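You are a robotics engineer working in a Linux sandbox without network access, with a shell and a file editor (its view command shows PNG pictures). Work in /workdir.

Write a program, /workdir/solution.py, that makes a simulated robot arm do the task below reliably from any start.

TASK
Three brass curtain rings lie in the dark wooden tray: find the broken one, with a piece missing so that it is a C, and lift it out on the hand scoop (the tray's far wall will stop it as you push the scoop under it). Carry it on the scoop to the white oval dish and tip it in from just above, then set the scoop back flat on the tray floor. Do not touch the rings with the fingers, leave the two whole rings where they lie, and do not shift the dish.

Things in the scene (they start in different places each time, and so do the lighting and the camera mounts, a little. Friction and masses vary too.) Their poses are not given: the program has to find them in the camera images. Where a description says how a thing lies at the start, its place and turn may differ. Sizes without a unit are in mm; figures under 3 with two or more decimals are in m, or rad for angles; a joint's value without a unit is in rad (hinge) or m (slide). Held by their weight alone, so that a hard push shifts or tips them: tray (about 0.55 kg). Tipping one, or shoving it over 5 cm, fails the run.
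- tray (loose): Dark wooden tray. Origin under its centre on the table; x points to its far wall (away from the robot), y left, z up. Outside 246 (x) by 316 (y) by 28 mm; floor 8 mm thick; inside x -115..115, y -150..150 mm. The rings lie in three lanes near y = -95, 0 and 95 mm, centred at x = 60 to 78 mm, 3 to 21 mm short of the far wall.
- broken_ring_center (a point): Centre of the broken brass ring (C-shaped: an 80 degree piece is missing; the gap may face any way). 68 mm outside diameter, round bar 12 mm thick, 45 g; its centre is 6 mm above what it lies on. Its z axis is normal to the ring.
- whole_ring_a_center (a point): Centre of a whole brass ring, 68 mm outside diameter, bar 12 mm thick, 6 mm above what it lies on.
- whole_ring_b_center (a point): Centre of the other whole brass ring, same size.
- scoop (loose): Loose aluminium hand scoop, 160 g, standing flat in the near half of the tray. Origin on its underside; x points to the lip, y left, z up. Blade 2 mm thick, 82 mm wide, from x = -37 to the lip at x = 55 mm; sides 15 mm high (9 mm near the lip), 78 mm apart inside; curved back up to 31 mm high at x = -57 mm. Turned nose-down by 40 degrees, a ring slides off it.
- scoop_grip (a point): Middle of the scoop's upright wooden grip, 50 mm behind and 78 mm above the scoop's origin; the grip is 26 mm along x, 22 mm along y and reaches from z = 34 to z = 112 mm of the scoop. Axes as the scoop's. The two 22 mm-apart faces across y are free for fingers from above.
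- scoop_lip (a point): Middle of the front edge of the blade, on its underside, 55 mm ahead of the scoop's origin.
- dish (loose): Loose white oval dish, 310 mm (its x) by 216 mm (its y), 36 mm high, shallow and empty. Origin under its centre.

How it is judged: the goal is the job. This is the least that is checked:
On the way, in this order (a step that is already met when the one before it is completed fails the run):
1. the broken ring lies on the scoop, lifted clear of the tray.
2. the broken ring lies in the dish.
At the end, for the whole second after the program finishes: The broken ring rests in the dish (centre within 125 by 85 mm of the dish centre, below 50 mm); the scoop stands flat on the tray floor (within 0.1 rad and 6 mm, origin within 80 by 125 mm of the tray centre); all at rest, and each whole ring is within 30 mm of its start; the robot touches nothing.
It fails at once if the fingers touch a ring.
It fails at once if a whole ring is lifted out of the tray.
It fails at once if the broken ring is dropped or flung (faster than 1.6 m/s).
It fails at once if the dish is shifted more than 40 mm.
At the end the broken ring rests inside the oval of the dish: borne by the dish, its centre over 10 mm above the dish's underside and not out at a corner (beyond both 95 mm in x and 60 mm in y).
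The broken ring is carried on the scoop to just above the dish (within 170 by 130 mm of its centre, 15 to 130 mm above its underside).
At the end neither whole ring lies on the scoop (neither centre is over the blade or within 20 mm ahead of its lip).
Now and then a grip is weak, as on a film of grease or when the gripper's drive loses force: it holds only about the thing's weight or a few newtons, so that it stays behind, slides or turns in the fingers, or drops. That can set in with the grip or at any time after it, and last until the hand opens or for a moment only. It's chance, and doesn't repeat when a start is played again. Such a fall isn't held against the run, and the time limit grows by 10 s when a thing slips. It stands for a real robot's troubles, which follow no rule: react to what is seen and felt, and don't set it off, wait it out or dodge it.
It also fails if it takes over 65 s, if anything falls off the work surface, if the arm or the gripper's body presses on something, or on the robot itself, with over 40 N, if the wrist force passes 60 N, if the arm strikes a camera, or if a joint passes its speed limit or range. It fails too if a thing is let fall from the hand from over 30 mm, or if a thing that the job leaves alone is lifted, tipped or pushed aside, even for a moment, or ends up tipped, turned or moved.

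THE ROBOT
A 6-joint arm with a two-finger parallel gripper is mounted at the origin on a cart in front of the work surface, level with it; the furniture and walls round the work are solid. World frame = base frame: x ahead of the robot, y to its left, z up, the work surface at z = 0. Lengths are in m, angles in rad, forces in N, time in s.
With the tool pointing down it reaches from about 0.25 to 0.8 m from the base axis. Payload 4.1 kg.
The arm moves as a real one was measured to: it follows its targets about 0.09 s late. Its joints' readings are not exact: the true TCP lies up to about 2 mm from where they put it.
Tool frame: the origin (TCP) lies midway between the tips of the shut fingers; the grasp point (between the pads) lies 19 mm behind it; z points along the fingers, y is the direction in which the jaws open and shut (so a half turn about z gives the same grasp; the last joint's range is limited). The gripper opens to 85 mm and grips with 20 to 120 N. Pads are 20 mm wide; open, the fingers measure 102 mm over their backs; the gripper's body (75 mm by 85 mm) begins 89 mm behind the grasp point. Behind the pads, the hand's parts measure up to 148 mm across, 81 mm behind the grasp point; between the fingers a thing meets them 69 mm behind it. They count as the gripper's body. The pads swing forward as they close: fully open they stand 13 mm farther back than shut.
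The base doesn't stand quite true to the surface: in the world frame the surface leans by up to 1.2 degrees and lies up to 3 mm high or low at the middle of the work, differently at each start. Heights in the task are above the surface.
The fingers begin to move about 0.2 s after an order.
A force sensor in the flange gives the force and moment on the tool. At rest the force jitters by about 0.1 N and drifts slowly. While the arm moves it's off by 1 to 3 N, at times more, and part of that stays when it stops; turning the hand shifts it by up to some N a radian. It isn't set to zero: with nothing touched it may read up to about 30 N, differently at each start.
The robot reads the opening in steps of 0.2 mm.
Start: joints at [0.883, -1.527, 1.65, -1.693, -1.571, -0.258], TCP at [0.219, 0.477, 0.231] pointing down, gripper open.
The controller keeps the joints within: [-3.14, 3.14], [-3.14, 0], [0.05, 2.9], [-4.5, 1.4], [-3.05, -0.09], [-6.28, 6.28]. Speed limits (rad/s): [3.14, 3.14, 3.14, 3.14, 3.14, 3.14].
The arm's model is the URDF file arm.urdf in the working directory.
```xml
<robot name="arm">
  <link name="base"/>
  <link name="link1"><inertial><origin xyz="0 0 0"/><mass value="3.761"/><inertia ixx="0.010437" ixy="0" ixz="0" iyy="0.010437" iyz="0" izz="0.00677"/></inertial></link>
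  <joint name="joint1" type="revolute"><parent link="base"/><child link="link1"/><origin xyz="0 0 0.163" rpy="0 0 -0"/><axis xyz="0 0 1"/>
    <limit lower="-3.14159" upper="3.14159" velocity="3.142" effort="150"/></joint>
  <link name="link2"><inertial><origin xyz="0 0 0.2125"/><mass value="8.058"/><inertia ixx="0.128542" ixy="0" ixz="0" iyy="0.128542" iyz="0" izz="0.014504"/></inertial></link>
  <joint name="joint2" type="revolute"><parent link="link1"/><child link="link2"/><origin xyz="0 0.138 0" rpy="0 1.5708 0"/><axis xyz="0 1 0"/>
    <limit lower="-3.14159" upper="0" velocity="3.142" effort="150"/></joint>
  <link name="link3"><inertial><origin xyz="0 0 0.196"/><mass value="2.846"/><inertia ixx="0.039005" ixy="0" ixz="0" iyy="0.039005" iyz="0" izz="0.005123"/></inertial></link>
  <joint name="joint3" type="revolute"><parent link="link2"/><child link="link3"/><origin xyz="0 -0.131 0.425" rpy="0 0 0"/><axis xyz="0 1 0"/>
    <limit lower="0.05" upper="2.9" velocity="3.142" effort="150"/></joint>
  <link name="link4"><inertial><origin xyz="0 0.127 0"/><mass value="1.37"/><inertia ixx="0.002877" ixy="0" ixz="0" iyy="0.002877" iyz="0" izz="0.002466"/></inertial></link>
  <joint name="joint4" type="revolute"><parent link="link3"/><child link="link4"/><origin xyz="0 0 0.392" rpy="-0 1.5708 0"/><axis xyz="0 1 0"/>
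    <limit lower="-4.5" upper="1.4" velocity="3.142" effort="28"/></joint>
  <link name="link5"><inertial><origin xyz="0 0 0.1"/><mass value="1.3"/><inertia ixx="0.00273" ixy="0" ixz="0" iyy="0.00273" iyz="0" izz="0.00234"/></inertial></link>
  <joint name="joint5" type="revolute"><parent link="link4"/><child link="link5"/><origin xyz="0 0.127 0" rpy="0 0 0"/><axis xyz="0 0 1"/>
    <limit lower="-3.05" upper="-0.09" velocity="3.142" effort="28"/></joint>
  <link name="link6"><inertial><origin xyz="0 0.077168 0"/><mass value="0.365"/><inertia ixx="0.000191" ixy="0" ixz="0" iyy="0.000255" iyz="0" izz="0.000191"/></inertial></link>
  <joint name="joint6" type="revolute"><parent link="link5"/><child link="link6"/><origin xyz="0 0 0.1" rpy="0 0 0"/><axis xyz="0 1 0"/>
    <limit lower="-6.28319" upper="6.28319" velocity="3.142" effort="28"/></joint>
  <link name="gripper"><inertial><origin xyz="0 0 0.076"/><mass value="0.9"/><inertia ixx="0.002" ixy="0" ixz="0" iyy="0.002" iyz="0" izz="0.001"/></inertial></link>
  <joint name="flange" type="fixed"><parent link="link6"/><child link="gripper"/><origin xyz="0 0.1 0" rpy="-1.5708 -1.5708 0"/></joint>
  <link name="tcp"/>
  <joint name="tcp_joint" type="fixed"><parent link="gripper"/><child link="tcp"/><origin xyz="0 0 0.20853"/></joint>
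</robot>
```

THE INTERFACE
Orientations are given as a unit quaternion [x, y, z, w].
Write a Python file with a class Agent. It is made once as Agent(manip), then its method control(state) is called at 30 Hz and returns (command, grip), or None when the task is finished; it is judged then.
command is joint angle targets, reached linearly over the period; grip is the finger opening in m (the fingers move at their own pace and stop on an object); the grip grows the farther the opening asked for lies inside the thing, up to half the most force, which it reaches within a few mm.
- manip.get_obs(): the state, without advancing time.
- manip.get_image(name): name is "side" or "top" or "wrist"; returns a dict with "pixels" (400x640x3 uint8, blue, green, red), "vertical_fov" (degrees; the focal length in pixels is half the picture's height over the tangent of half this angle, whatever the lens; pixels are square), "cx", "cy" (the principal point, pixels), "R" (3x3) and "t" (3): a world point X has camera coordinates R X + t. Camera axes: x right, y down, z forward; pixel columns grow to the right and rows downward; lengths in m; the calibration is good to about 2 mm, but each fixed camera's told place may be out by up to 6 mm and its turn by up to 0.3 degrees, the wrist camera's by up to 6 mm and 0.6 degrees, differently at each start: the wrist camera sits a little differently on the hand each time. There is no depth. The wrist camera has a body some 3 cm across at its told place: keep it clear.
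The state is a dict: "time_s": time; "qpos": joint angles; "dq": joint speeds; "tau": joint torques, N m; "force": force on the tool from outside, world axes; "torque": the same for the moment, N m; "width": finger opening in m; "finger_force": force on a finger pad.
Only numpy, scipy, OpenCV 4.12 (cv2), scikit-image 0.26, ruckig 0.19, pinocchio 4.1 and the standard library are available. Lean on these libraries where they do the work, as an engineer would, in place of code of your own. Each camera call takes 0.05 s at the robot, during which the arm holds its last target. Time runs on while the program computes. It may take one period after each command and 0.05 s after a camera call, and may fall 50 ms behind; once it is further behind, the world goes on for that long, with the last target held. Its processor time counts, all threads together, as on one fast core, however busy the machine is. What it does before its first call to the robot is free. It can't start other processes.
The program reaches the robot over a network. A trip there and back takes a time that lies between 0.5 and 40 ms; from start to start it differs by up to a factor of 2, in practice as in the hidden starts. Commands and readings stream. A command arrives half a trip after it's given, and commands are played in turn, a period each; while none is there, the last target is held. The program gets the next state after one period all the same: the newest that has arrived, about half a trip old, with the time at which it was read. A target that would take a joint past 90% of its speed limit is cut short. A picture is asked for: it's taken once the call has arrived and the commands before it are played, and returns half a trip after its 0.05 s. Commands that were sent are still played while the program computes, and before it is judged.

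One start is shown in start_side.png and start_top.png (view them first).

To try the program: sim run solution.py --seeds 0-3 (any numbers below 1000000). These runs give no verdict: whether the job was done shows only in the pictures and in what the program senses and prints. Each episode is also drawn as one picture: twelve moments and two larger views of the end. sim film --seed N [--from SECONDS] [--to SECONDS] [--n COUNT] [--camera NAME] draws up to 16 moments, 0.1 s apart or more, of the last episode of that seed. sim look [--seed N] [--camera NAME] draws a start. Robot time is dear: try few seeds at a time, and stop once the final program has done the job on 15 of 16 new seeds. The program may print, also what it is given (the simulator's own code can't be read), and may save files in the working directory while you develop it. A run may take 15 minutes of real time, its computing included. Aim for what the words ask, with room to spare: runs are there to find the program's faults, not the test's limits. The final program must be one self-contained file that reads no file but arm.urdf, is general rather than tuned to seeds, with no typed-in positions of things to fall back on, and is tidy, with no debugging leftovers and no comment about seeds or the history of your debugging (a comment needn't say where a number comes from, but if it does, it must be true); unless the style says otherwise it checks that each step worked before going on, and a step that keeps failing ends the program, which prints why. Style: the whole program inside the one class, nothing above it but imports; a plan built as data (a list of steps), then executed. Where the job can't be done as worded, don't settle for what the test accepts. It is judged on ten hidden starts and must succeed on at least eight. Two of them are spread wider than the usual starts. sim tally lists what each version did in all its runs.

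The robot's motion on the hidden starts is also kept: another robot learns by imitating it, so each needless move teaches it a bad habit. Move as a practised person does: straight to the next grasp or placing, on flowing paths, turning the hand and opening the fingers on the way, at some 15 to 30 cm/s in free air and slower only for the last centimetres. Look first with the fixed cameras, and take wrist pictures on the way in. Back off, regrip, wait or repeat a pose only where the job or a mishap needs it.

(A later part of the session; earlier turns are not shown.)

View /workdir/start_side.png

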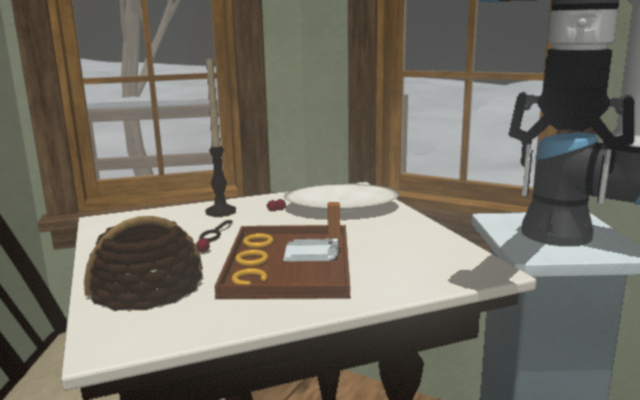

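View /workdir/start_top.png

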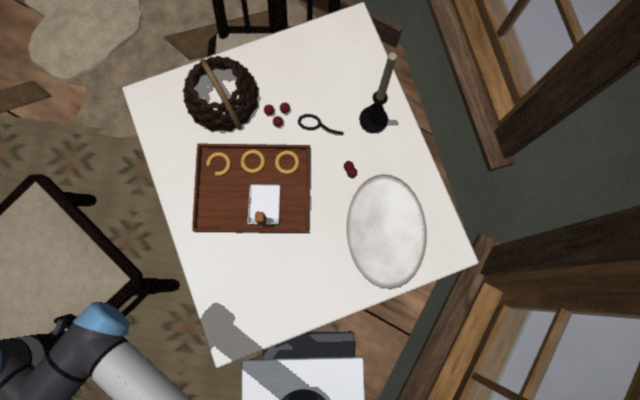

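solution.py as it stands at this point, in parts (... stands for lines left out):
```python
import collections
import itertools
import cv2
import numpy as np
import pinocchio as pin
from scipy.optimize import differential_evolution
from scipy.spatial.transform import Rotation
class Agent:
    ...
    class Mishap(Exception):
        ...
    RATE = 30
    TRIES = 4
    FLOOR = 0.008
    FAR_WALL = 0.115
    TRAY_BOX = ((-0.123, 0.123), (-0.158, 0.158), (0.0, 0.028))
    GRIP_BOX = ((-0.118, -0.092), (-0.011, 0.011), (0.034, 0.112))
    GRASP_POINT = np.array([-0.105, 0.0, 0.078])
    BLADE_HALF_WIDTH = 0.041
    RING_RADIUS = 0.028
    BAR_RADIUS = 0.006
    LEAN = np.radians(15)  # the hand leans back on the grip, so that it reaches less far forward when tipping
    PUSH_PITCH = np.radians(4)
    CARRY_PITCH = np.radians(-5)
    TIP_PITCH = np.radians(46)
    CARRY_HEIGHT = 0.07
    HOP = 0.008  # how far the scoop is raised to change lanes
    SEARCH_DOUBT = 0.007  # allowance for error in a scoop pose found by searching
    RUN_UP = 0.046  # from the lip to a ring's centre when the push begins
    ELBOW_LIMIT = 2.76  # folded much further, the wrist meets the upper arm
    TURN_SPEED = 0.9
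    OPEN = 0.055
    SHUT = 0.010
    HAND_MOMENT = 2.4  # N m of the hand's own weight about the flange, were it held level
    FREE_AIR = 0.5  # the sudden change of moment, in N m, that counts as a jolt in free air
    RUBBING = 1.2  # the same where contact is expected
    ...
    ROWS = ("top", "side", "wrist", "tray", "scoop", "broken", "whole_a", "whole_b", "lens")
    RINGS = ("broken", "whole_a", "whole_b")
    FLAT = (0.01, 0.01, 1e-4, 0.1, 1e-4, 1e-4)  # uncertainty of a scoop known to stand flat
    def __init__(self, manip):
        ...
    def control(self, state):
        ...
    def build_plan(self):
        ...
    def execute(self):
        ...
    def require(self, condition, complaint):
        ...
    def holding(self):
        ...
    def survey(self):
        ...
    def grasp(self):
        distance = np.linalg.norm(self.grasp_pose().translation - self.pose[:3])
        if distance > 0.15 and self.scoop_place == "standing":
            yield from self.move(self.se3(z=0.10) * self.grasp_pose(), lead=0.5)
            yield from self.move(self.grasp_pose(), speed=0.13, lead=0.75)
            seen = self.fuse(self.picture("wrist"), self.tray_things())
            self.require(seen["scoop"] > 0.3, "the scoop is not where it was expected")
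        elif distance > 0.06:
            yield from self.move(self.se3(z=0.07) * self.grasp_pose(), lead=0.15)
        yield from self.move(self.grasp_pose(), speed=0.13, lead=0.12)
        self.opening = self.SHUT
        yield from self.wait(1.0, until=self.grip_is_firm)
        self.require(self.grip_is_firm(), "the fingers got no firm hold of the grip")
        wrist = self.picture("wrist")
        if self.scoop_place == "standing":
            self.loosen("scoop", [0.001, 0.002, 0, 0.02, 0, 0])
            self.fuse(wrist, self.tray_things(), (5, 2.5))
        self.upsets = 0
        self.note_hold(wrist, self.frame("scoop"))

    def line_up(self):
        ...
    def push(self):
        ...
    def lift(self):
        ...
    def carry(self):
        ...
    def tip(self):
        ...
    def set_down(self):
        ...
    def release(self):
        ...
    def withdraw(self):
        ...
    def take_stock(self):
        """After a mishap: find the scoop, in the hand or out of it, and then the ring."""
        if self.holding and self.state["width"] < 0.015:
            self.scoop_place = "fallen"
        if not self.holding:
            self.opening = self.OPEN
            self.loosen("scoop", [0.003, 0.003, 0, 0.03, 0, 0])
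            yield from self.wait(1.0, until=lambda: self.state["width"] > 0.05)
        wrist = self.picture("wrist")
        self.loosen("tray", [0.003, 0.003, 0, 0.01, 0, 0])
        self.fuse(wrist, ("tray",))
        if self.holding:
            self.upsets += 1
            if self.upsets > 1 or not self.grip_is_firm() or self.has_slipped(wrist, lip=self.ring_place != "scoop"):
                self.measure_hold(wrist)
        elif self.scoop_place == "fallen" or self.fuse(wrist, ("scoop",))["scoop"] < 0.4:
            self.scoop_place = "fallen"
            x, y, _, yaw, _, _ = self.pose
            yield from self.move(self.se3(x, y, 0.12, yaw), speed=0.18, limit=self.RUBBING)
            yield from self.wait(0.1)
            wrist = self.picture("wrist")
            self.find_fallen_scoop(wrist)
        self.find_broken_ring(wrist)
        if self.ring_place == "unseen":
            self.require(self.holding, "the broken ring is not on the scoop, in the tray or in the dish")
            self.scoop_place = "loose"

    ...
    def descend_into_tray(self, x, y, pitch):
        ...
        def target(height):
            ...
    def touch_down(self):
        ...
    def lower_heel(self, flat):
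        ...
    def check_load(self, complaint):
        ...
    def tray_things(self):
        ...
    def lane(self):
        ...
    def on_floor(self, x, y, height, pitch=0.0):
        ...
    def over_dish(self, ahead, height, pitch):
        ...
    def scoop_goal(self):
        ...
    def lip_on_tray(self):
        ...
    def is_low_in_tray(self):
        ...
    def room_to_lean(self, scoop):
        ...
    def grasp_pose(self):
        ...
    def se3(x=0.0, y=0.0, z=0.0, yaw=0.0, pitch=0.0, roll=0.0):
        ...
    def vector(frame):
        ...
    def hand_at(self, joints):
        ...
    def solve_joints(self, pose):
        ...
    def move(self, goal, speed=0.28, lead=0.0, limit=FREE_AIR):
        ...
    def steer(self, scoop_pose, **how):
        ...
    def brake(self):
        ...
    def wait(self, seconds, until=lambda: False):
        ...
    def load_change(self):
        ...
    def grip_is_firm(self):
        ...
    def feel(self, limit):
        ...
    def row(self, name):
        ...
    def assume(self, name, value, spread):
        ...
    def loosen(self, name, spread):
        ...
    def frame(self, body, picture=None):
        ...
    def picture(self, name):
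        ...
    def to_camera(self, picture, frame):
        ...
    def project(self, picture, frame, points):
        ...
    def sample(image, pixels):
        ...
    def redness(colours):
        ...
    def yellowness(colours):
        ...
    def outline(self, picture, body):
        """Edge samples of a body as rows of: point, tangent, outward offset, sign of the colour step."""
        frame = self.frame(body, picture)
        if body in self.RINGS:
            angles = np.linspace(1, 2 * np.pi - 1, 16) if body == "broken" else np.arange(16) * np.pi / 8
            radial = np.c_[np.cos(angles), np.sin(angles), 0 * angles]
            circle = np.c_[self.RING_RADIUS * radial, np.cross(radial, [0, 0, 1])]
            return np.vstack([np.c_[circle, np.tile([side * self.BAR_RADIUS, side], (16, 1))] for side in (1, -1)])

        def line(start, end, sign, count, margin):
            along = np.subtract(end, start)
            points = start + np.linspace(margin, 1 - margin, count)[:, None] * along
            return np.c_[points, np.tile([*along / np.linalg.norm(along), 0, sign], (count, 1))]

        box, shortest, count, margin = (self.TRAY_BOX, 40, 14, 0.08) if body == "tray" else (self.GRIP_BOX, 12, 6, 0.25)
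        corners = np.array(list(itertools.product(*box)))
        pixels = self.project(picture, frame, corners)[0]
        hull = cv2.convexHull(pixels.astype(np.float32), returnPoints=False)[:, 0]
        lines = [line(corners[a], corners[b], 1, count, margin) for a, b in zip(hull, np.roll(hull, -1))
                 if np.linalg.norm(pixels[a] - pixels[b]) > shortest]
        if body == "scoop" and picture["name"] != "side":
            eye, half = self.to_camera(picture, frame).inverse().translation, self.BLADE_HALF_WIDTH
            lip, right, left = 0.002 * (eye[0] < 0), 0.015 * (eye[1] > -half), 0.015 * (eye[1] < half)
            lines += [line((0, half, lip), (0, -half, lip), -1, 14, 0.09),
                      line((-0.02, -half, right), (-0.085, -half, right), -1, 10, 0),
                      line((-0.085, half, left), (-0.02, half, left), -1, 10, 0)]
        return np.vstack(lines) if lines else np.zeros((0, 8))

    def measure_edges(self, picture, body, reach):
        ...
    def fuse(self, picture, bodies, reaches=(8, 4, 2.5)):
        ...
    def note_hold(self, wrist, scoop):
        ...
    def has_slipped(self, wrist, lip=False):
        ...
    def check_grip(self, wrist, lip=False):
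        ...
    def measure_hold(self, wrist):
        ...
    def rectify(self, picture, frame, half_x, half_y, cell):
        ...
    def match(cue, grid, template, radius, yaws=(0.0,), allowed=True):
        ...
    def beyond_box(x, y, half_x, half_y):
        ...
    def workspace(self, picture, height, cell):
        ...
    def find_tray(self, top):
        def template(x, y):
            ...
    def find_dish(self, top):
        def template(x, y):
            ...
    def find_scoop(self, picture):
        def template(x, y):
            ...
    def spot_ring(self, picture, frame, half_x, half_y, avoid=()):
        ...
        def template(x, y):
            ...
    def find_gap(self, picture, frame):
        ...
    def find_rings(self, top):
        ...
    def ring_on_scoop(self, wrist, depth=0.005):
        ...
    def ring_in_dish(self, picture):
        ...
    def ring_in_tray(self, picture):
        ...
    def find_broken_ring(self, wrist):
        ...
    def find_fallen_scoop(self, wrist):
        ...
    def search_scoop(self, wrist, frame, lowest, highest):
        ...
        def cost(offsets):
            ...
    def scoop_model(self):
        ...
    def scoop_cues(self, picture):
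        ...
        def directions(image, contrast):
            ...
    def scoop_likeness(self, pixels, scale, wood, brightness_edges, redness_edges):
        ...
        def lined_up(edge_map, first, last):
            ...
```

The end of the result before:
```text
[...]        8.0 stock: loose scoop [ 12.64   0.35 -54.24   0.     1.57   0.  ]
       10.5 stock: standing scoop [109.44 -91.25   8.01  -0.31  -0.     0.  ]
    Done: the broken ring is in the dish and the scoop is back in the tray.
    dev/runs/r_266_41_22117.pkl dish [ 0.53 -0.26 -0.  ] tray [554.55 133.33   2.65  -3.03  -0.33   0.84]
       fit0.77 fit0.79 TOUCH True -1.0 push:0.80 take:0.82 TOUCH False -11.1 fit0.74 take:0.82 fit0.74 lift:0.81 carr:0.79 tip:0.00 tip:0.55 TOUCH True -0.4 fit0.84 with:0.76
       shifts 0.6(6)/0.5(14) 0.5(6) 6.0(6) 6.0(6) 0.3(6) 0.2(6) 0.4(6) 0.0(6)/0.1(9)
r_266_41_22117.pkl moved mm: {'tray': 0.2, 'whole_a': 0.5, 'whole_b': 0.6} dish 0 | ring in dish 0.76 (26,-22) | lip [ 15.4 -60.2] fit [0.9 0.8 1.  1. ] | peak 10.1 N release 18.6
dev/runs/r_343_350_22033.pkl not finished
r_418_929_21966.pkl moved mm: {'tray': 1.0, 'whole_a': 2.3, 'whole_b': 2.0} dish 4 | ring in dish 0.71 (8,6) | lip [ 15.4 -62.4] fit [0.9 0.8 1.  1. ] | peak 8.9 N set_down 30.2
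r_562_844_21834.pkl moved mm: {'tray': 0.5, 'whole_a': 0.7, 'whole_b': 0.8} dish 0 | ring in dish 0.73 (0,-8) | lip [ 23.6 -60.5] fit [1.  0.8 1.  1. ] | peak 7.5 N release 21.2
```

```bash
cd /workdir; python - <<'E'
import pickle,cv2,numpy as np
rows=[]
for f,n in(('dev/runs/r_343_350_22033.pkl',8),('dev/runs/r_418_929_21966.pkl',10)):
    log,pics=pickle.load(open(f,'rb'));ims=[]
    for c in pics[n:n+6]:
        im=c['pixels'].copy();cv2.putText(im,'%s %.1f'%(c['tag'],c['st']['time_s']),(5,20),0,.7,(0,255,0),2);ims.append(im)
    rows+=[np.hstack(ims[:3]),np.hstack(ims[3:])]
cv2.imwrite('dev/m.png',np.vstack(rows))
E
```

View /workdir/dev/m.png

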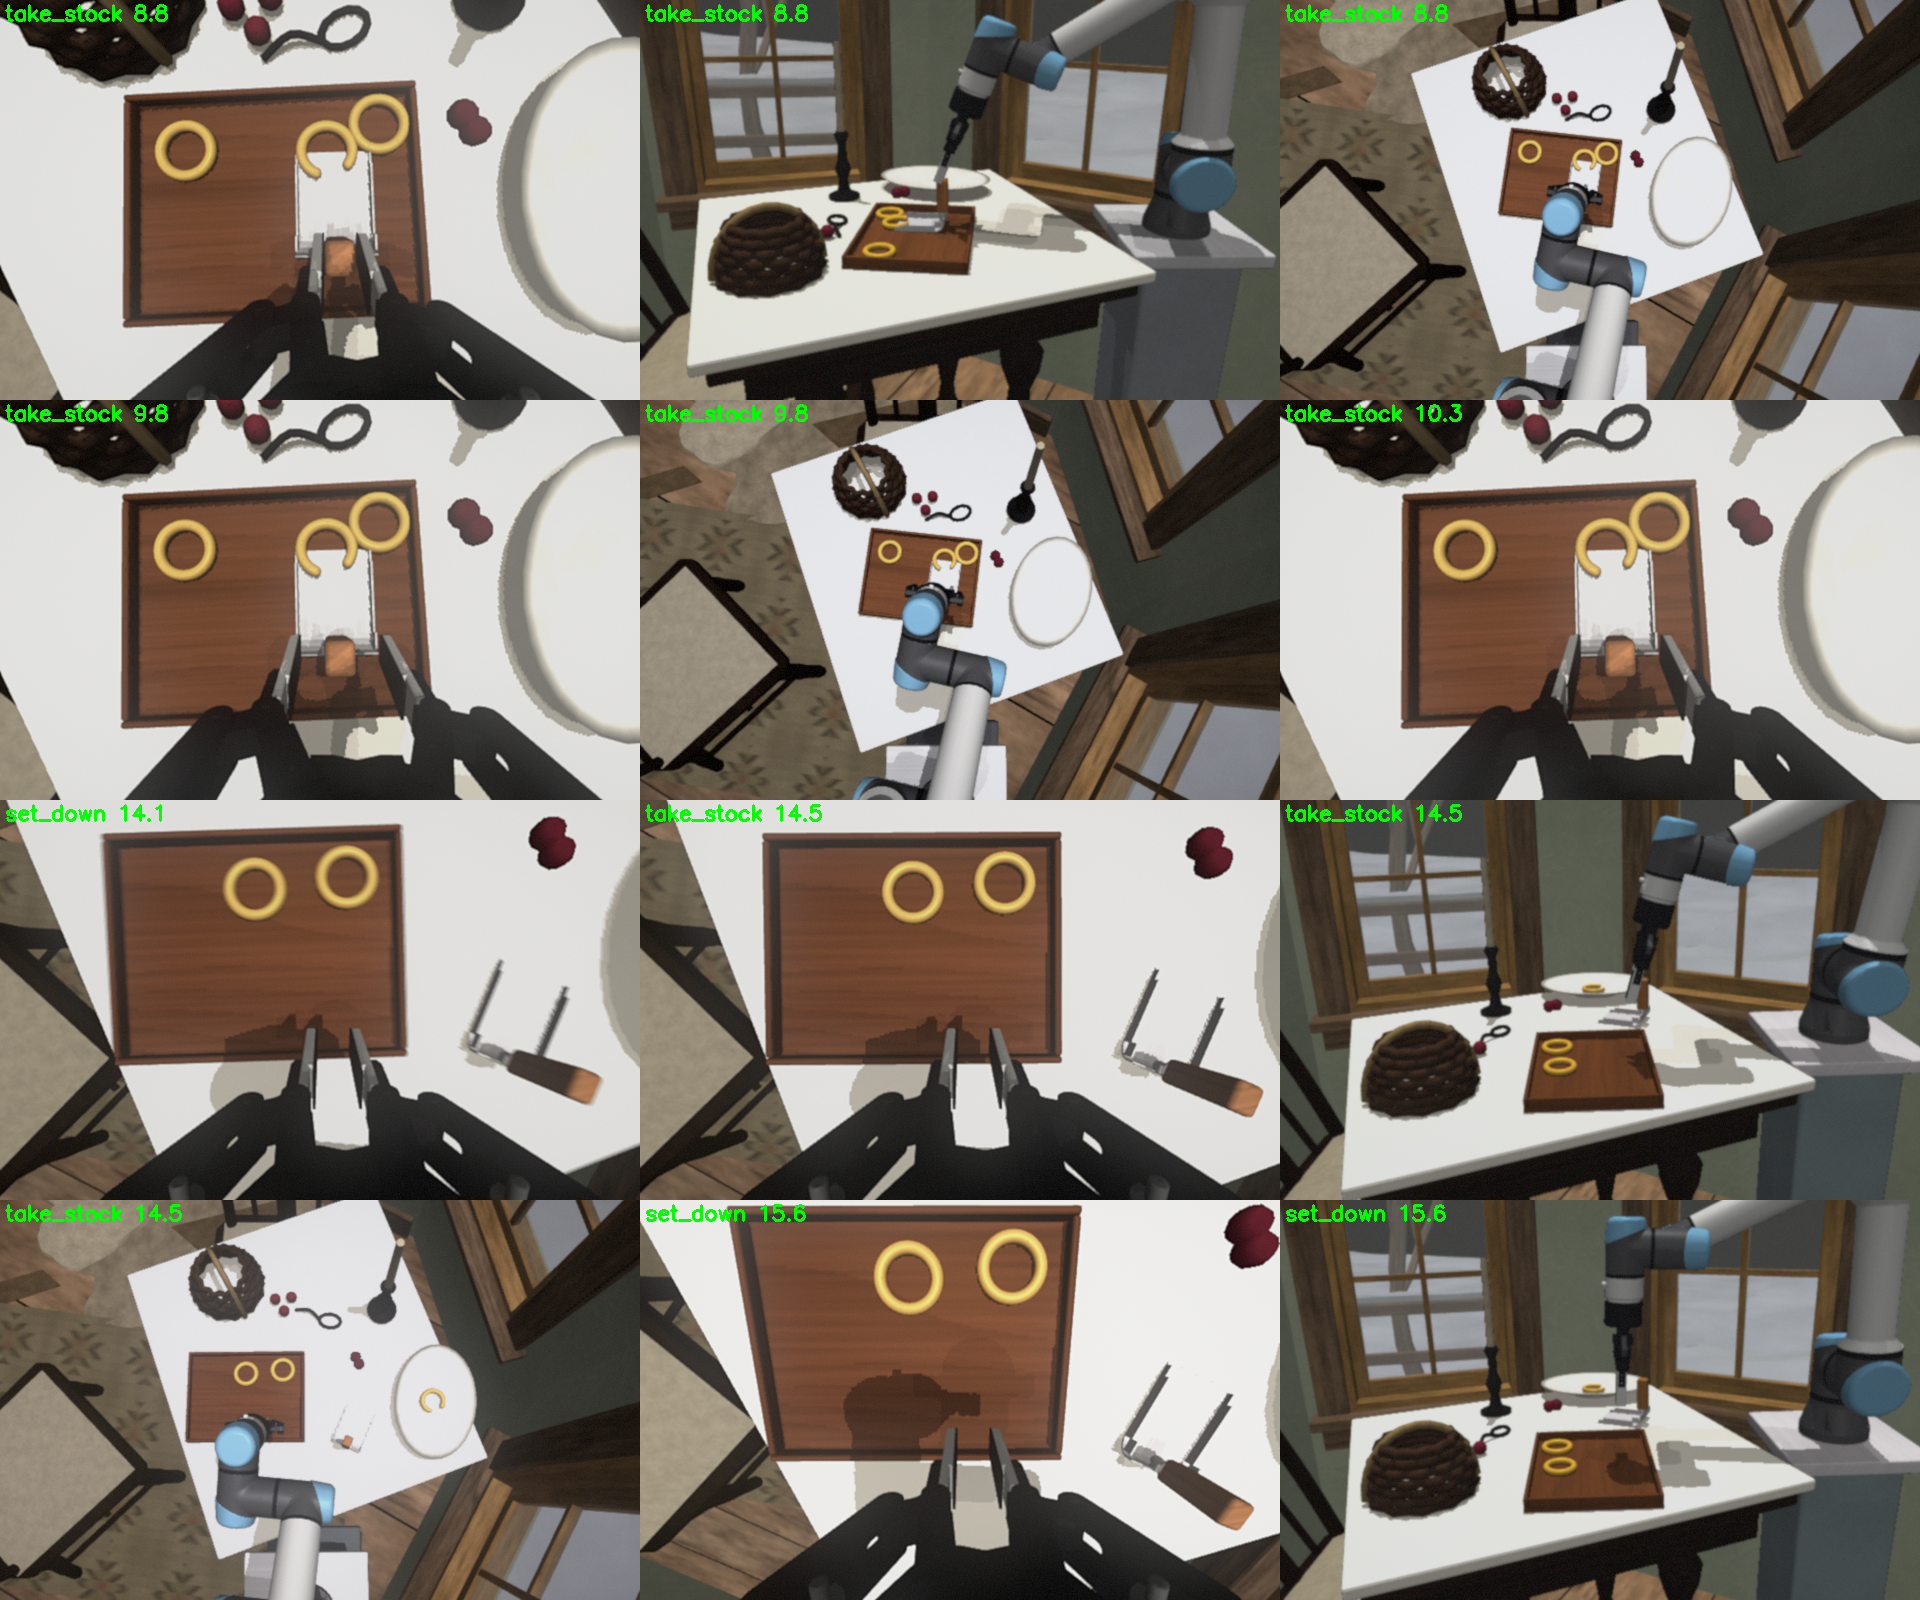

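```bash
cd /workdir; cat > dev/stress.py <<'E'
import pickle,glob,sys,cv2,numpy as np,time,os
sys.path.insert(0,'.')
from solution import Agent as A
np.set_printoptions(precision=1,suppress=True,linewidth=200)
rng=np.random.default_rng(1);files=sorted(glob.glob('dev/runs/*.pkl'),key=os.path.getmtime)[-7:]
def unit():v=rng.normal(size=3);return v/np.linalg.norm(v)
for reaches in((8,4,2.5),(14,8,4,2.5)):
  out=[];rng=np.random.default_rng(1)
  for f in files:
    log,pics=pickle.load(open(f,'rb'));ref=None
    for k in range(9):
        E={n:A.se3(*(unit()*.005*(k>0)),*(unit()*np.radians(d)*(k>0))) for n,d in(('top',.25),('side',.25),('wrist',.5))};it=iter(pics)
        class M:
            def get_image(s,n):
                p=next(it);T=E[n]*p['told'];return dict(pixels=p['pixels']*(0 if k%2 and n=='wrist' and p['tag']=='survey' else 1),vertical_fov=p['vertical_fov'],cx=p['cx'],cy=p['cy'],R=T.rotation,t=T.translation)
        a=A(M());a.state=log[0];a.find_dish=lambda t:0;list(a.survey());seen=a.fuse(a.picture('wrist'),a.tray_things(),reaches)
        v=np.r_[a.frame('scoop').act(a.GRASP_POINT)*1e3,(a.row('broken')-a.row('scoop'))[:2]*1e3,a.row('tray')[4:]*57.3]
        if k==0:ref=v
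        else:out.append(np.r_[abs(v-ref),seen['scoop']*10,seen['tray']*10])
  out=np.array(out);print(reaches,'median',np.median(out,0),'max',out.max(0),'min seen',out.min(0)[-2:])
E
python dev/stress.py
```

```text
(8, 4, 2.5) median [1.3 0.9 0.7 0.1 0.1 0.1 0.1 7.7 9.4] max [6.2 7.5 2.4 0.9 0.8 0.4 0.4 9.  9.6] min seen [3.7 7.7]
(14, 8, 4, 2.5) median [1.2 0.9 0.7 0.1 0.1 0.1 0.1 7.9 9.4] max [5.9 7.6 2.1 0.6 0.7 0.4 0.4 8.8 9.6] min seen [6.7 9.3]
```

```bash
cd /workdir; python - <<'E'
s=open('solution.py').read()
def sub(a,b):
    global s
    assert s.count(a)==1,(a,s.count(a));s=s.replace(a,b)
sub('self.fuse(self.picture("wrist"), self.tray_things())','self.fuse(self.picture("wrist"), self.tray_things(), (14, 8, 4, 2.5))')
sub("the broken ring is not on the scoop, in the tray or in the dish","the broken ring is not seen on the scoop, on free tray floor or in the dish")
sub('''        if body == "tray" else''' if 0 else '''        box, shortest, count, margin = (self.TRAY_BOX, 40, 14, 0.08) if body == "tray" else (self.GRIP_BOX, 12, 6, 0.25)''','''        box, shortest, count, margin = (self.TRAY_BOX, 40, 14, 0.08) if body == "tray" else (self.GRIP_BOX, 12, 6, 0.25)''')
open('solution.py','w').write(s)
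E
sed -n '470,$p' solution.py; awk 'length>120{print FILENAME": "FNR}' solution.py; grep -n "print(" solution.py
```

```bash
cd /workdir; sim run solution.py --seeds 100-107 | grep -v printed
```

```text

    def loosen(self, name, spread):
        cells = 6 * self.ROWS.index(name) + np.arange(6)
        self.covariance[cells, cells] += np.square(spread)

    def frame(self, body, picture=None):
        """A body's estimated pose in the world; the held scoop's at the moment of `picture`."""
        own = self.se3(*self.row(body))
        if body == "tray":
            return own
        return (picture["hand"] if body == "scoop" and self.holding else self.frame("tray")) * own

    def picture(self, name):
        picture = dict(self.manip.get_image(name), name=name)
        picture["told"] = pin.SE3(np.array(picture["R"]), np.array(picture["t"]))
        picture["focal"] = picture["pixels"].shape[0] / 2 / np.tan(np.radians(picture["vertical_fov"]) / 2)
        picture["smooth"] = cv2.GaussianBlur(picture["pixels"], (3, 3), 0).astype(np.float32)
        picture["hand"] = self.hand_at(self.state["qpos"])
        if name == "wrist":
            if self.mount is None:
                self.mount = picture["told"] * picture["hand"]
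            picture["hand"] = picture["told"].actInv(self.mount)
            self.loosen("wrist", [0.0003] * 3 + [0.0007] * 3)
        return picture

    def to_camera(self, picture, frame):
        return self.se3(*self.row(picture["name"])) * picture["told"] * frame

    def project(self, picture, frame, points):
        """Pixel positions of points given in `frame`, and the pixels per metre there."""
        view = self.to_camera(picture, frame)
        points = points @ view.rotation.T + view.translation
        depth = np.maximum(points[..., 2:], 0.01)
        rays = points[..., :2] / depth
        distortion = self.row("lens")[self.ROWS.index(picture["name"])]
        rays = rays * (1 + distortion * np.minimum((rays ** 2).sum(-1, keepdims=True), 2))
        return picture["focal"] * rays + [picture["cx"], picture["cy"]], picture["focal"] / depth

    @staticmethod
    def sample(image, pixels):
        return cv2.remap(image, pixels.astype(np.float32), None, cv2.INTER_LINEAR, borderMode=cv2.BORDER_REPLICATE)

    @staticmethod
    def redness(colours):
        return np.log((colours[..., 2] + 8) / (colours[..., 1] + 8))

    @staticmethod
    def yellowness(colours):
        return colours[..., 1] - colours[..., 0]

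    def outline(self, picture, body):
        """Edge samples of a body as rows of: point, tangent, outward offset, sign of the colour step."""
        frame = self.frame(body, picture)
        if body in self.RINGS:
            angles = np.linspace(1, 2 * np.pi - 1, 16) if body == "broken" else np.arange(16) * np.pi / 8
            radial = np.c_[np.cos(angles), np.sin(angles), 0 * angles]
            circle = np.c_[self.RING_RADIUS * radial, np.cross(radial, [0, 0, 1])]
            return np.vstack([np.c_[circle, np.tile([side * self.BAR_RADIUS, side], (16, 1))] for side in (1, -1)])

        def line(start, end, sign, count, margin):
            along = np.subtract(end, start)
            points = start + np.linspace(margin, 1 - margin, count)[:, None] * along
            return np.c_[points, np.tile([*along / np.linalg.norm(along), 0, sign], (count, 1))]

        box, shortest, count, margin = (self.TRAY_BOX, 40, 14, 0.08) if body == "tray" else (self.GRIP_BOX, 12, 6, 0.25)
        corners = np.array(list(itertools.product(*box)))
        pixels = self.project(picture, frame, corners)[0]
        hull = cv2.convexHull(pixels.astype(np.float32), returnPoints=False)[:, 0]
        lines = [line(corners[a], corners[b], 1, count, margin) for a, b in zip(hull, np.roll(hull, -1))
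                 if np.linalg.norm(pixels[a] - pixels[b]) > shortest]
        if body == "scoop" and picture["name"] != "side":
            eye, half = self.to_camera(picture, frame).inverse().translation, self.BLADE_HALF_WIDTH
            lip, right, left = 0.002 * (eye[0] < 0), 0.015 * (eye[1] > -half), 0.015 * (eye[1] < half)
            lines += [line((0, half, lip), (0, -half, lip), -1, 14, 0.09),
                      line((-0.02, -half, right), (-0.085, -half, right), -1, 10, 0),
                      line((-0.085, half, left), (-0.02, half, left), -1, 10, 0)]
        return np.vstack(lines) if lines else np.zeros((0, 8))

    def measure_edges(self, picture, body, reach):
        """Search across the predicted outline for its colour step, up to `reach` pixels either way."""
        edges, frame = self.outline(picture, body), self.frame(body, picture)
        pixels, scale = self.project(picture, frame, edges[:, :3])
        tangents = self.project(picture, frame, edges[:, :3] + 1e-3 * edges[:, 3:6])[0] - pixels
        normals = tangents[:, ::-1] * [1, -1] / (np.linalg.norm(tangents, axis=1, keepdims=True) + 1e-9)
        pixels = pixels + normals * edges[:, 6:7] * scale
        shifts = np.arange(-reach - 2, reach + 2.1, 0.5)
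        colours = self.sample(picture["smooth"], pixels[:, None] + shifts[:, None] * normals[:, None])
        cue = self.yellowness(colours) / 150 if body in self.RINGS else self.redness(colours)
        step = (cue[:, :-8] - cue[:, 8:]) * edges[:, 7:]
        slope = colours[:, 2:-6] + colours[:, 3:-5] - colours[:, 5:-3] - colours[:, 6:-2]
        score = np.linalg.norm(slope, axis=2) * np.clip(step / 0.15, 0, 1) ** 2
        rows, best = np.arange(len(edges)), score.argmax(1)
        peak = np.clip(best, 1, score.shape[1] - 2)
        before, at, after = (score[rows, peak + k] for k in (-1, 0, 1))
        offsets = shifts[peak + 4] + 0.25 * (before - after) / np.minimum(before - 2 * at + after, -1e-6)
        inside = ((pixels > 3) & (pixels < np.array(picture["pixels"].shape[1::-1]) - 4)).all(1)
        found = inside & (best == peak) & (step[rows, peak] > 0.08) & (at > 15)
        return edges[:, :3], normals, offsets, np.sign(slope[rows, peak].sum(1)), found

    def fuse(self, picture, bodies, reaches=(8, 4, 2.5)):
        """Robust iterated Kalman update from the bodies' edges; returns the share of each outline that fits."""
        prior, information = self.scene.copy(), np.linalg.inv(self.covariance)
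        camera, lens = self.ROWS.index(picture["name"]), self.ROWS.index("lens")
        seen = {}
        for reach in reaches:
            jacobians, residuals = [], []
            for body in bodies:
                points, normals, offsets, brighter, found = self.measure_edges(picture, body, reach)
                offsets = offsets - brighter * self.scene[lens, 3 + camera]
                seen[body] = np.mean(found & (abs(offsets) < 1.5))
                base = self.project(picture, self.frame(body, picture), points)[0]
                jacobian = np.zeros((len(points), *self.scene.shape))
                rows = {camera, self.ROWS.index("tray"), self.ROWS.index(body)}
                for cell in [*itertools.product(rows, range(6)), (lens, camera)]:
                    self.scene[cell] += 1e-5
                    moved = self.project(picture, self.frame(body, picture), points)[0]
                    self.scene[cell] -= 1e-5
                    jacobian[:, cell[0], cell[1]] = ((moved - base) * normals).sum(1) / 1e-5
                jacobian[:, lens, 3 + camera] = brighter
                jacobians.append(jacobian.reshape(len(points), -1)[found])
                residuals.append(offsets[found])
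            jacobian, residual = np.vstack(jacobians), np.concatenate(residuals)
            change = np.zeros(self.scene.size)
            for tolerance in (reach, reach / 2, 1.0, 0.7):
                weighted = jacobian.T / (1 + ((residual - jacobian @ change) / tolerance) ** 2)
                normal = information + weighted @ jacobian
                change = np.linalg.solve(normal, weighted @ residual + information @ (prior - self.scene).ravel())
            self.scene += change.reshape(self.scene.shape)
        self.covariance = np.linalg.inv(normal)
        return seen

    # ---------------------------------------------------------------- the scoop in the hand

    def note_hold(self, wrist, scoop):
        """Record how the scoop lies in the hand and in the wrist picture, and judge whether this grasp will do."""
        x, y, z, _, pitch, _ = self.vector(wrist["hand"].actInv(scoop))
        self.assume("scoop", [x, np.clip(y, -0.003, 0.003), z, 0, pitch, 0], [1e-4] * 6)
        askew = abs(pitch) > 0.13 or np.hypot(x, z) > 0.04
        allowed_upsets = 0 if self.ring_place == "tray" or self.is_low_in_tray() else 1
        unfit = askew or self.upsets > allowed_upsets or not self.grip_is_firm() or self.scoop_place == "loose"
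        self.scoop_place = "loose" if unfit else "held"
        self.grip_edges = self.measure_edges(wrist, "scoop", 6)

    def has_slipped(self, wrist, lip=False):
        """Whether the grip's front edge, or the lip if that is bare and over the tray, has left its place."""
        points, normals, before, _, was_found = self.grip_edges
        _, _, offsets, _, found = self.measure_edges(wrist, "scoop", 6)
        shifts = np.where(found, abs(offsets - before), 6)
        facing = was_found & (normals[:, 1] < -0.8)
        edges = [(facing & (points[:, 2] > 0.03), 2.2), (facing & (points[:, 2] < 0.01) & lip, 1.3)]
        return any(np.percentile(shifts[edge], 30) > allowed for edge, allowed in edges if edge.sum() > 2)

    def check_grip(self, wrist, lip=False):
        self.require(not self.has_slipped(wrist, lip), "the scoop slipped in the fingers")

    def measure_hold(self, wrist):
        """Find the scoop in the fingers anew; the arm must be at rest."""
        hand = wrist["hand"] * self.se3(y=self.row("scoop")[1])
        scoop = self.search_scoop(wrist, hand, [-0.045, 0, -0.055, 0, -0.9, 0], [0.045, 0, 0.025, 0, 0.9, 0])
        self.height_doubt = self.SEARCH_DOUBT
        self.note_hold(wrist, scoop)

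    # ---------------------------------------------------------------- finding things

    def rectify(self, picture, frame, half_x, half_y, cell):
        """The picture laid out on the frame's xy plane, and the xy of each of its cells."""
        nx, ny = round(half_x / cell), round(half_y / cell)
        grid = np.moveaxis(np.mgrid[-nx:nx + 1, -ny:ny + 1, 0:1][..., 0], 0, -1) * cell
        return self.sample(picture["smooth"], self.project(picture, frame, grid)[0]), grid[..., :2]

    @staticmethod
    def match(cue, grid, template, radius, yaws=(0.0,), allowed=True):
        """Best score and (x, y, yaw) of template(x, y) over a rectified cue."""
        cell = grid[1, 0, 0] - grid[0, 0, 0]
        n = int(radius / cell)
        x, y = np.mgrid[-n:n + 1, -n:n + 1] * cell
        results = []
        for yaw in yaws:
            kernel = template(x * np.cos(yaw) + y * np.sin(yaw), y * np.cos(yaw) - x * np.sin(yaw))
            kernel = np.where(kernel > 0, 1 / np.sum(kernel > 0), kernel / np.sum(kernel < 0))
            scores = cv2.filter2D(cue.astype(np.float32), -1, kernel, borderType=cv2.BORDER_CONSTANT)
            scores = np.where(allowed, scores, -1)
            best = np.unravel_index(scores.argmax(), scores.shape)
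            results.append((scores[best], (*grid[best], yaw)))
        return max(results)

    @staticmethod
    def beyond_box(x, y, half_x, half_y):
        return np.maximum(abs(x) - half_x, abs(y) - half_y)

    def workspace(self, picture, height, cell):
        """The picture rectified over all that the arm can reach in front of it."""
        colours, grid = self.rectify(picture, self.se3(0.55, 0, height), 0.42, 0.72, cell)
        return colours, grid + [0.55, 0]

    def find_tray(self, top):
        def template(x, y):
            out = self.beyond_box(x, y, self.TRAY_BOX[0][1], self.TRAY_BOX[1][1])
            return -np.sign(out) * (abs(out) < 0.018)

        colours, grid = self.workspace(top, self.TRAY_BOX[2][1], 0.006)
        light = np.minimum(colours[..., 1] / np.percentile(colours[..., 1], 85), 1)
        wood = np.clip(self.redness(colours) / 0.3, 0, 1) * (light < 0.7)
        score, (x, y, yaw) = self.match(wood - light, grid, template, 0.23, np.radians(np.arange(-45, 46, 3)))
        self.assume("tray", [x, y, 0, yaw, 0, 0], [0.02, 0.02, 0.002, 0.1, 0.012, 0.012])
        self.require(score > 0.6 and self.fuse(top, ("tray",), (5, 3))["tray"] > 0.5, "the tray is not seen")
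        self.loosen("tray", [0.005, 0.005, 0, 0.02, 0, 0])

    def find_dish(self, top):
        def template(x, y):
            radius = np.hypot(x / 0.153, y / 0.106)
            return 1.0 * (abs(radius - 1) < 0.04) - (radius < 0.88)

        colours, grid = self.workspace(top, 0.034, 0.004)
        shade = np.log(colours[..., 1] + 20)
        edges = np.minimum(np.hypot(cv2.Sobel(shade, -1, 1, 0), cv2.Sobel(shade, -1, 0, 1)) / 0.3, 1)
        score, (x, y, yaw) = self.match(edges, grid, template, 0.165, np.radians(np.arange(-90, 90, 10)))
        self.require(score > 0.3, "the dish is not seen")
        tray = self.frame("tray")
        self.dish = self.se3(x, y, -tray.actInv(np.array([x, y, 0.0]))[2], yaw)

    def find_scoop(self, picture):
        def template(x, y):
            out = self.beyond_box(x + 0.045, y, 0.045, self.BLADE_HALF_WIDTH)
            return 1.0 * (out < 0) - ((out >= 0) & (out < 0.008) & (x > -0.09))

        colours, grid = self.rectify(picture, self.on_floor(0, 0, 0.004), 0.115, 0.15, 0.002)
        blue = colours[..., 0] - np.median(colours[..., 0])
        metal = np.clip(blue / max(np.percentile(blue, 95), 20), 0, 1)
        score, (x, y, yaw) = self.match(metal, grid, template, 0.105, np.radians(np.arange(-40, 41, 2.5)))
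        self.require(score > 0.5, "the scoop is not seen in the tray")
        self.assume("scoop", [x, y, self.FLOOR, yaw, 0, 0], self.FLAT)

    def spot_ring(self, picture, frame, half_x, half_y, avoid=()):
        """The best ring centred within the given half sizes on the frame's xy plane: score, x, y."""
        def template(x, y):
            off_bar = abs(np.hypot(x, y) - self.RING_RADIUS)
            return 1.0 * (off_bar < 0.004) - ((off_bar > 0.008) & (off_bar < 0.012))

        colours, grid = self.rectify(picture, frame, half_x + 0.042, half_y + 0.042, 0.002)
        yellow = self.yellowness(colours)
        brass = np.clip((yellow - np.median(yellow)) / 32, 0, 1)
        allowed = self.beyond_box(grid[..., 0], grid[..., 1], half_x, half_y) <= 0
        for centre in avoid:
            allowed &= np.linalg.norm(grid - centre, axis=-1) > 0.04
        score, (x, y, _) = self.match(brass, grid, template, 0.042, allowed=allowed)
        return score, x, y

    def find_gap(self, picture, frame):
        """How much brass is left on the barest stretch of a ring at this frame, and that stretch's bearing."""
        angles = np.radians(np.arange(0, 360, 5))
        circle = self.RING_RADIUS * np.c_[np.cos(angles), np.sin(angles), 0 * angles]
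        yellow = self.yellowness(self.sample(picture["smooth"], self.project(picture, frame, circle[None])[0]))[0]
        stretches = np.mean([np.roll(yellow, k) for k in range(-5, 6)], axis=0) / np.median(yellow)
        return stretches.min(), angles[stretches.argmin()]

    def find_rings(self, top):
        rings = []
        for _ in self.RINGS:
            score, x, y = self.spot_ring(top, self.on_floor(0, 0, self.BAR_RADIUS), 0.09, 0.125,
                                         avoid=[ring[1] for ring in rings])
            self.require(score > 0.25, "fewer than three rings are seen")
            brass, gap = self.find_gap(top, self.on_floor(x, y, self.BAR_RADIUS))
            rings.append((brass, (x, y), gap))
        rings.sort()
        self.require(rings[1][0] - rings[0][0] > 0.2, "the broken ring cannot be told from the whole ones")
        for name, (_, centre, gap) in zip(self.RINGS, rings):
            self.assume(name, [*centre, self.FLOOR + self.BAR_RADIUS, gap, 0, 0], [0.01, 0.01] + [1e-4] * 4)

    def ring_on_scoop(self, wrist, depth=0.005):
        """Whether the ring lies on the blade with its centre at least `depth` behind the lip."""
        blade = self.frame("scoop", wrist) * self.se3(-(0.07 + depth) / 2, 0, 0.002 + self.BAR_RADIUS)
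        return self.spot_ring(wrist, blade, (0.07 - depth) / 2, 0.012)[0] > 0.3

    def ring_in_dish(self, picture):
        return self.spot_ring(picture, self.dish * self.se3(z=0.016), 0.12, 0.08)[0] > 0.25

    def ring_in_tray(self, picture):
        """Whether the broken ring lies on the tray floor; if so its estimate is renewed."""
        wholes = [self.row(name)[:2] for name in self.RINGS[1:]]
        score, x, y = self.spot_ring(picture, self.on_floor(0, 0, self.BAR_RADIUS), 0.09, 0.125, avoid=wholes)
        if score > 0.3:
            gap = self.find_gap(picture, self.on_floor(x, y, self.BAR_RADIUS))[1]
            self.assume("broken", [x, y, self.FLOOR + self.BAR_RADIUS, gap, 0, 0], [0.003, 0.003] + [1e-4] * 4)
        return score > 0.3

    def find_broken_ring(self, wrist):
        lip = self.frame("tray").actInv(self.frame("scoop", wrist)).translation
        if self.ring_on_scoop(wrist, 0.02 if lip[2] < self.FLOOR + 0.006 else 0.005):
            self.ring_place = "scoop"
        elif self.ring_in_dish(wrist):
            self.ring_place = "dish"
        elif self.ring_in_tray(wrist):
            self.ring_place = "tray"
        else:
            top = self.picture("top")
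            self.ring_place = "dish" if self.ring_in_dish(top) else "tray" if self.ring_in_tray(top) else "unseen"

    def find_fallen_scoop(self, wrist):
        x, y, _, yaw, _, _ = self.vector(wrist["hand"])
        scoop = self.search_scoop(wrist, self.se3(x, y, 0, yaw),
                                  [-0.11, -0.09, -0.03, -0.6, -0.95, -0.45], [0.09, 0.09, 0.05, 0.6, 0.5, 0.45])
        self.require(np.hypot(*scoop.act(self.GRASP_POINT)[:2]) > 0.28, "the scoop lies too near the robot to grasp")
        x, y, z, yaw, pitch, roll = on_tray = self.vector(self.frame("tray").actInv(scoop))
        if -0.01 < x < 0.12 and abs(y) < 0.115 and abs(z - self.FLOOR) < 0.008 and np.hypot(pitch, roll) < 0.08:
            self.assume("scoop", [x, y, self.FLOOR, yaw, 0, 0], self.FLAT)
            self.fuse(wrist, ("scoop",))
            self.scoop_place, self.height_doubt = "standing", 0.0
        else:
            self.assume("scoop", on_tray, [0.003] * 3 + [0.03] * 3)
            self.height_doubt = self.SEARCH_DOUBT

    def search_scoop(self, wrist, frame, lowest, highest):
        """The scoop's pose that best fits the wrist and side views, within bounds on its offset from `frame`."""
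        pictures = [wrist, self.picture("side")]
        cues = [self.scoop_cues(picture) for picture in pictures]
        on_table = self.frame("tray").actInv(frame)

        def cost(offsets):
            turns = Rotation.from_euler("ZYX", offsets[3:].T).as_matrix()
            points = (self.scoop_points - self.GRASP_POINT) @ turns.transpose(0, 2, 1)
            points += self.GRASP_POINT + offsets[:3].T[:, None]
            lowest_point = (points @ on_table.rotation[2]).min(1) + on_table.translation[2]
            likeness = [self.scoop_likeness(*self.project(picture, frame, points), *cue)
                        for picture, cue in zip(pictures, cues)]
            return 10 * np.maximum(-0.004 - lowest_point, 0) - np.mean(likeness, axis=0)

        lowest, highest = np.array(lowest) - 1e-4, np.array(highest) + 1e-4
        count = 3000 if np.sum(highest - lowest > 1e-3) <= 3 else 20000
        guesses = np.random.default_rng(0).uniform(lowest, highest, (count, 6))
        found = differential_evolution(cost, list(zip(lowest, highest)), init=guesses[cost(guesses.T).argsort()[:120]],
                                       maxiter=60, tol=0.002, polish=False, vectorized=True, updating="deferred",
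                                       recombination=0.9, seed=0)
        self.require(-found.fun > (0.08 if self.holding else 0.2), "the scoop cannot be made out")
        pivot = self.se3(*self.GRASP_POINT)
        return frame * pivot * self.se3(*found.x) * pivot.inverse()

    def scoop_model(self):
        """The ends of 7 blade edges and of the grip's 12 edges, then 8 points inside the grip and 6 on the blade."""
        wide = self.BLADE_HALF_WIDTH
        points = [(0, -wide, 0.001), (0, wide, 0.001)]
        for y in (-wide, wide):
            points += [(0, y, 0.001), (-0.09, y, 0.001), (-0.01, y, 0.015), (-0.09, y, 0.015),
                       (-0.112, y / 3, 0.031), (-0.112, y, 0.031)]
        for a, b in itertools.combinations(itertools.product(*self.GRIP_BOX), 2):
            if np.count_nonzero(np.subtract(a, b)) == 1:
                points += [a, b]
        points += [(-0.105, 0, z) for z in (0.045, 0.06, 0.075, 0.09)]
        points += itertools.product((-0.112, -0.098), (-0.006, 0.006), (0.107,))
        points += itertools.product((-0.008, -0.045, -0.08), (-0.032, 0.032), (0.002,))
        return np.array(points)

    def scoop_cues(self, picture):
        """Maps of how wooden each pixel looks, and of edge direction in brightness and in redness."""
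        colours = picture["smooth"]
        red, shade = self.redness(colours), np.log(colours[..., 1] + 8)
        red -= np.median(red[shade >= np.percentile(shade, 85)])

        def directions(image, contrast):
            dx, dy = cv2.Sobel(image, -1, 1, 0), cv2.Sobel(image, -1, 0, 1)
            doubled = np.dstack([dx * dx - dy * dy, 2 * dx * dy]) / (dx * dx + dy * dy + contrast ** 2)[..., None]
            return cv2.GaussianBlur(doubled, (0, 0), 1.0)

        wood = cv2.GaussianBlur(np.clip((red - 0.1) / 0.15, 0, 1), (0, 0), 1.5)
        return wood, directions(shade, 0.2), directions(red, 0.25)

    def scoop_likeness(self, pixels, scale, wood, brightness_edges, redness_edges):
        """For many projected poses at once: metres of edge that line up, discounted for wrong colours."""
        def lined_up(edge_map, first, last):
            start, end = pixels[:, 2 * first:2 * last:2], pixels[:, 2 * first + 1:2 * last:2]
            along = (end - start) @ [1, 1j]
            samples = start[:, :, None] + np.linspace(0.1, 0.9, 6)[:, None] * (end - start)[:, :, None]
            seen = self.sample(edge_map, samples.reshape(len(pixels), -1, 2)).reshape(samples.shape).mean(2) @ [1, -1j]
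            return np.sum(np.maximum(-(seen * along ** 2).real, 0) / (abs(along) + 1e-6), axis=1) / scale[:, 0, 0]

        wooden = self.sample(wood, pixels[:, -14:])
        colours = (0.1 + wooden[:, :8].mean(1)) * (1.1 - wooden[:, 8:].mean(1))
        return colours * (lined_up(brightness_edges, 0, 7) + lined_up(redness_edges, 7, 19))
130:                print(f"{step.__name__}: {why}")
134:                    print(f"Giving up: {step.__name__} failed {self.TRIES} times.")
139:                    print("Done: the broken ring is in the dish and the scoop is back in the tray.")
```

```text
seed 100: ran (16.8 s, 0.2 s of it while the program computed)
  peaks (forces smoothed over 0.04 s; joint_speed as a share of its limit): {'wrist_N': 8.16, 'joint_speed': 0.44}
    Done: the broken ring is in the dish and the scoop is back in the tray.
seed 101: ran (17.77 s, 0.2 s of it while the program computed)
  peaks (forces smoothed over 0.04 s; joint_speed as a share of its limit): {'wrist_N': 6.28, 'joint_speed': 0.4}
    Done: the broken ring is in the dish and the scoop is back in the tray.
seed 102: ran (16.87 s, 0.21 s of it while the program computed)
  peaks (forces smoothed over 0.04 s; joint_speed as a share of its limit): {'wrist_N': 6.2, 'joint_speed': 0.38}
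    Done: the broken ring is in the dish and the scoop is back in the tray.
seed 103: ran (20.2 s, 0.33 s of it while the program computed)
  peaks (forces smoothed over 0.04 s; joint_speed as a share of its limit): {'wrist_N': 4.57, 'joint_speed': 0.39}
    line_up: the grip went weak
    Done: the broken ring is in the dish and the scoop is back in the tray.
seed 104: ran (16.93 s, 0.2 s of it while the program computed)
  peaks (forces smoothed over 0.04 s; joint_speed as a share of its limit): {'wrist_N': 6.34, 'joint_speed': 0.39}
    Done: the broken ring is in the dish and the scoop is back in the tray.
seed 105: ran (16.23 s, 0.21 s of it while the program computed)
  peaks (forces smoothed over 0.04 s; joint_speed as a share of its limit): {'wrist_N': 5.72, 'joint_speed': 0.35}
    Done: the broken ring is in the dish and the scoop is back in the tray.
seed 106: ran (16.16 s, 0.23 s of it while the program computed)
  peaks (forces smoothed over 0.04 s; joint_speed as a share of its limit): {'wrist_N': 7.02, 'joint_speed': 0.41}
    Done: the broken ring is in the dish and the scoop is back in the tray.
seed 107: ran (18.63 s, 0.54 s of it while the program computed)
  peaks (forces smoothed over 0.04 s; joint_speed as a share of its limit): {'wrist_N': 6.5, 'joint_speed': 0.38}
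    set_down: the grip went weak
    Done: the broken ring is in the dish and the scoop is back in the tray.
seed 100 drawn, picture: /workdir/pics/film_34_100.png
seed 101 drawn, picture: /workdir/pics/film_34_101.png
seed 102 drawn, picture: /workdir/pics/film_34_102.png
seed 103 drawn, picture: /workdir/pics/film_34_103.png
seed 104 drawn, picture: /workdir/pics/film_34_104.png
seed 105 drawn, picture: /workdir/pics/film_34_105.png
seed 106 drawn, picture: /workdir/pics/film_34_106.png
seed 107 drawn, picture: /workdir/pics/film_34_107.png
8 run
```

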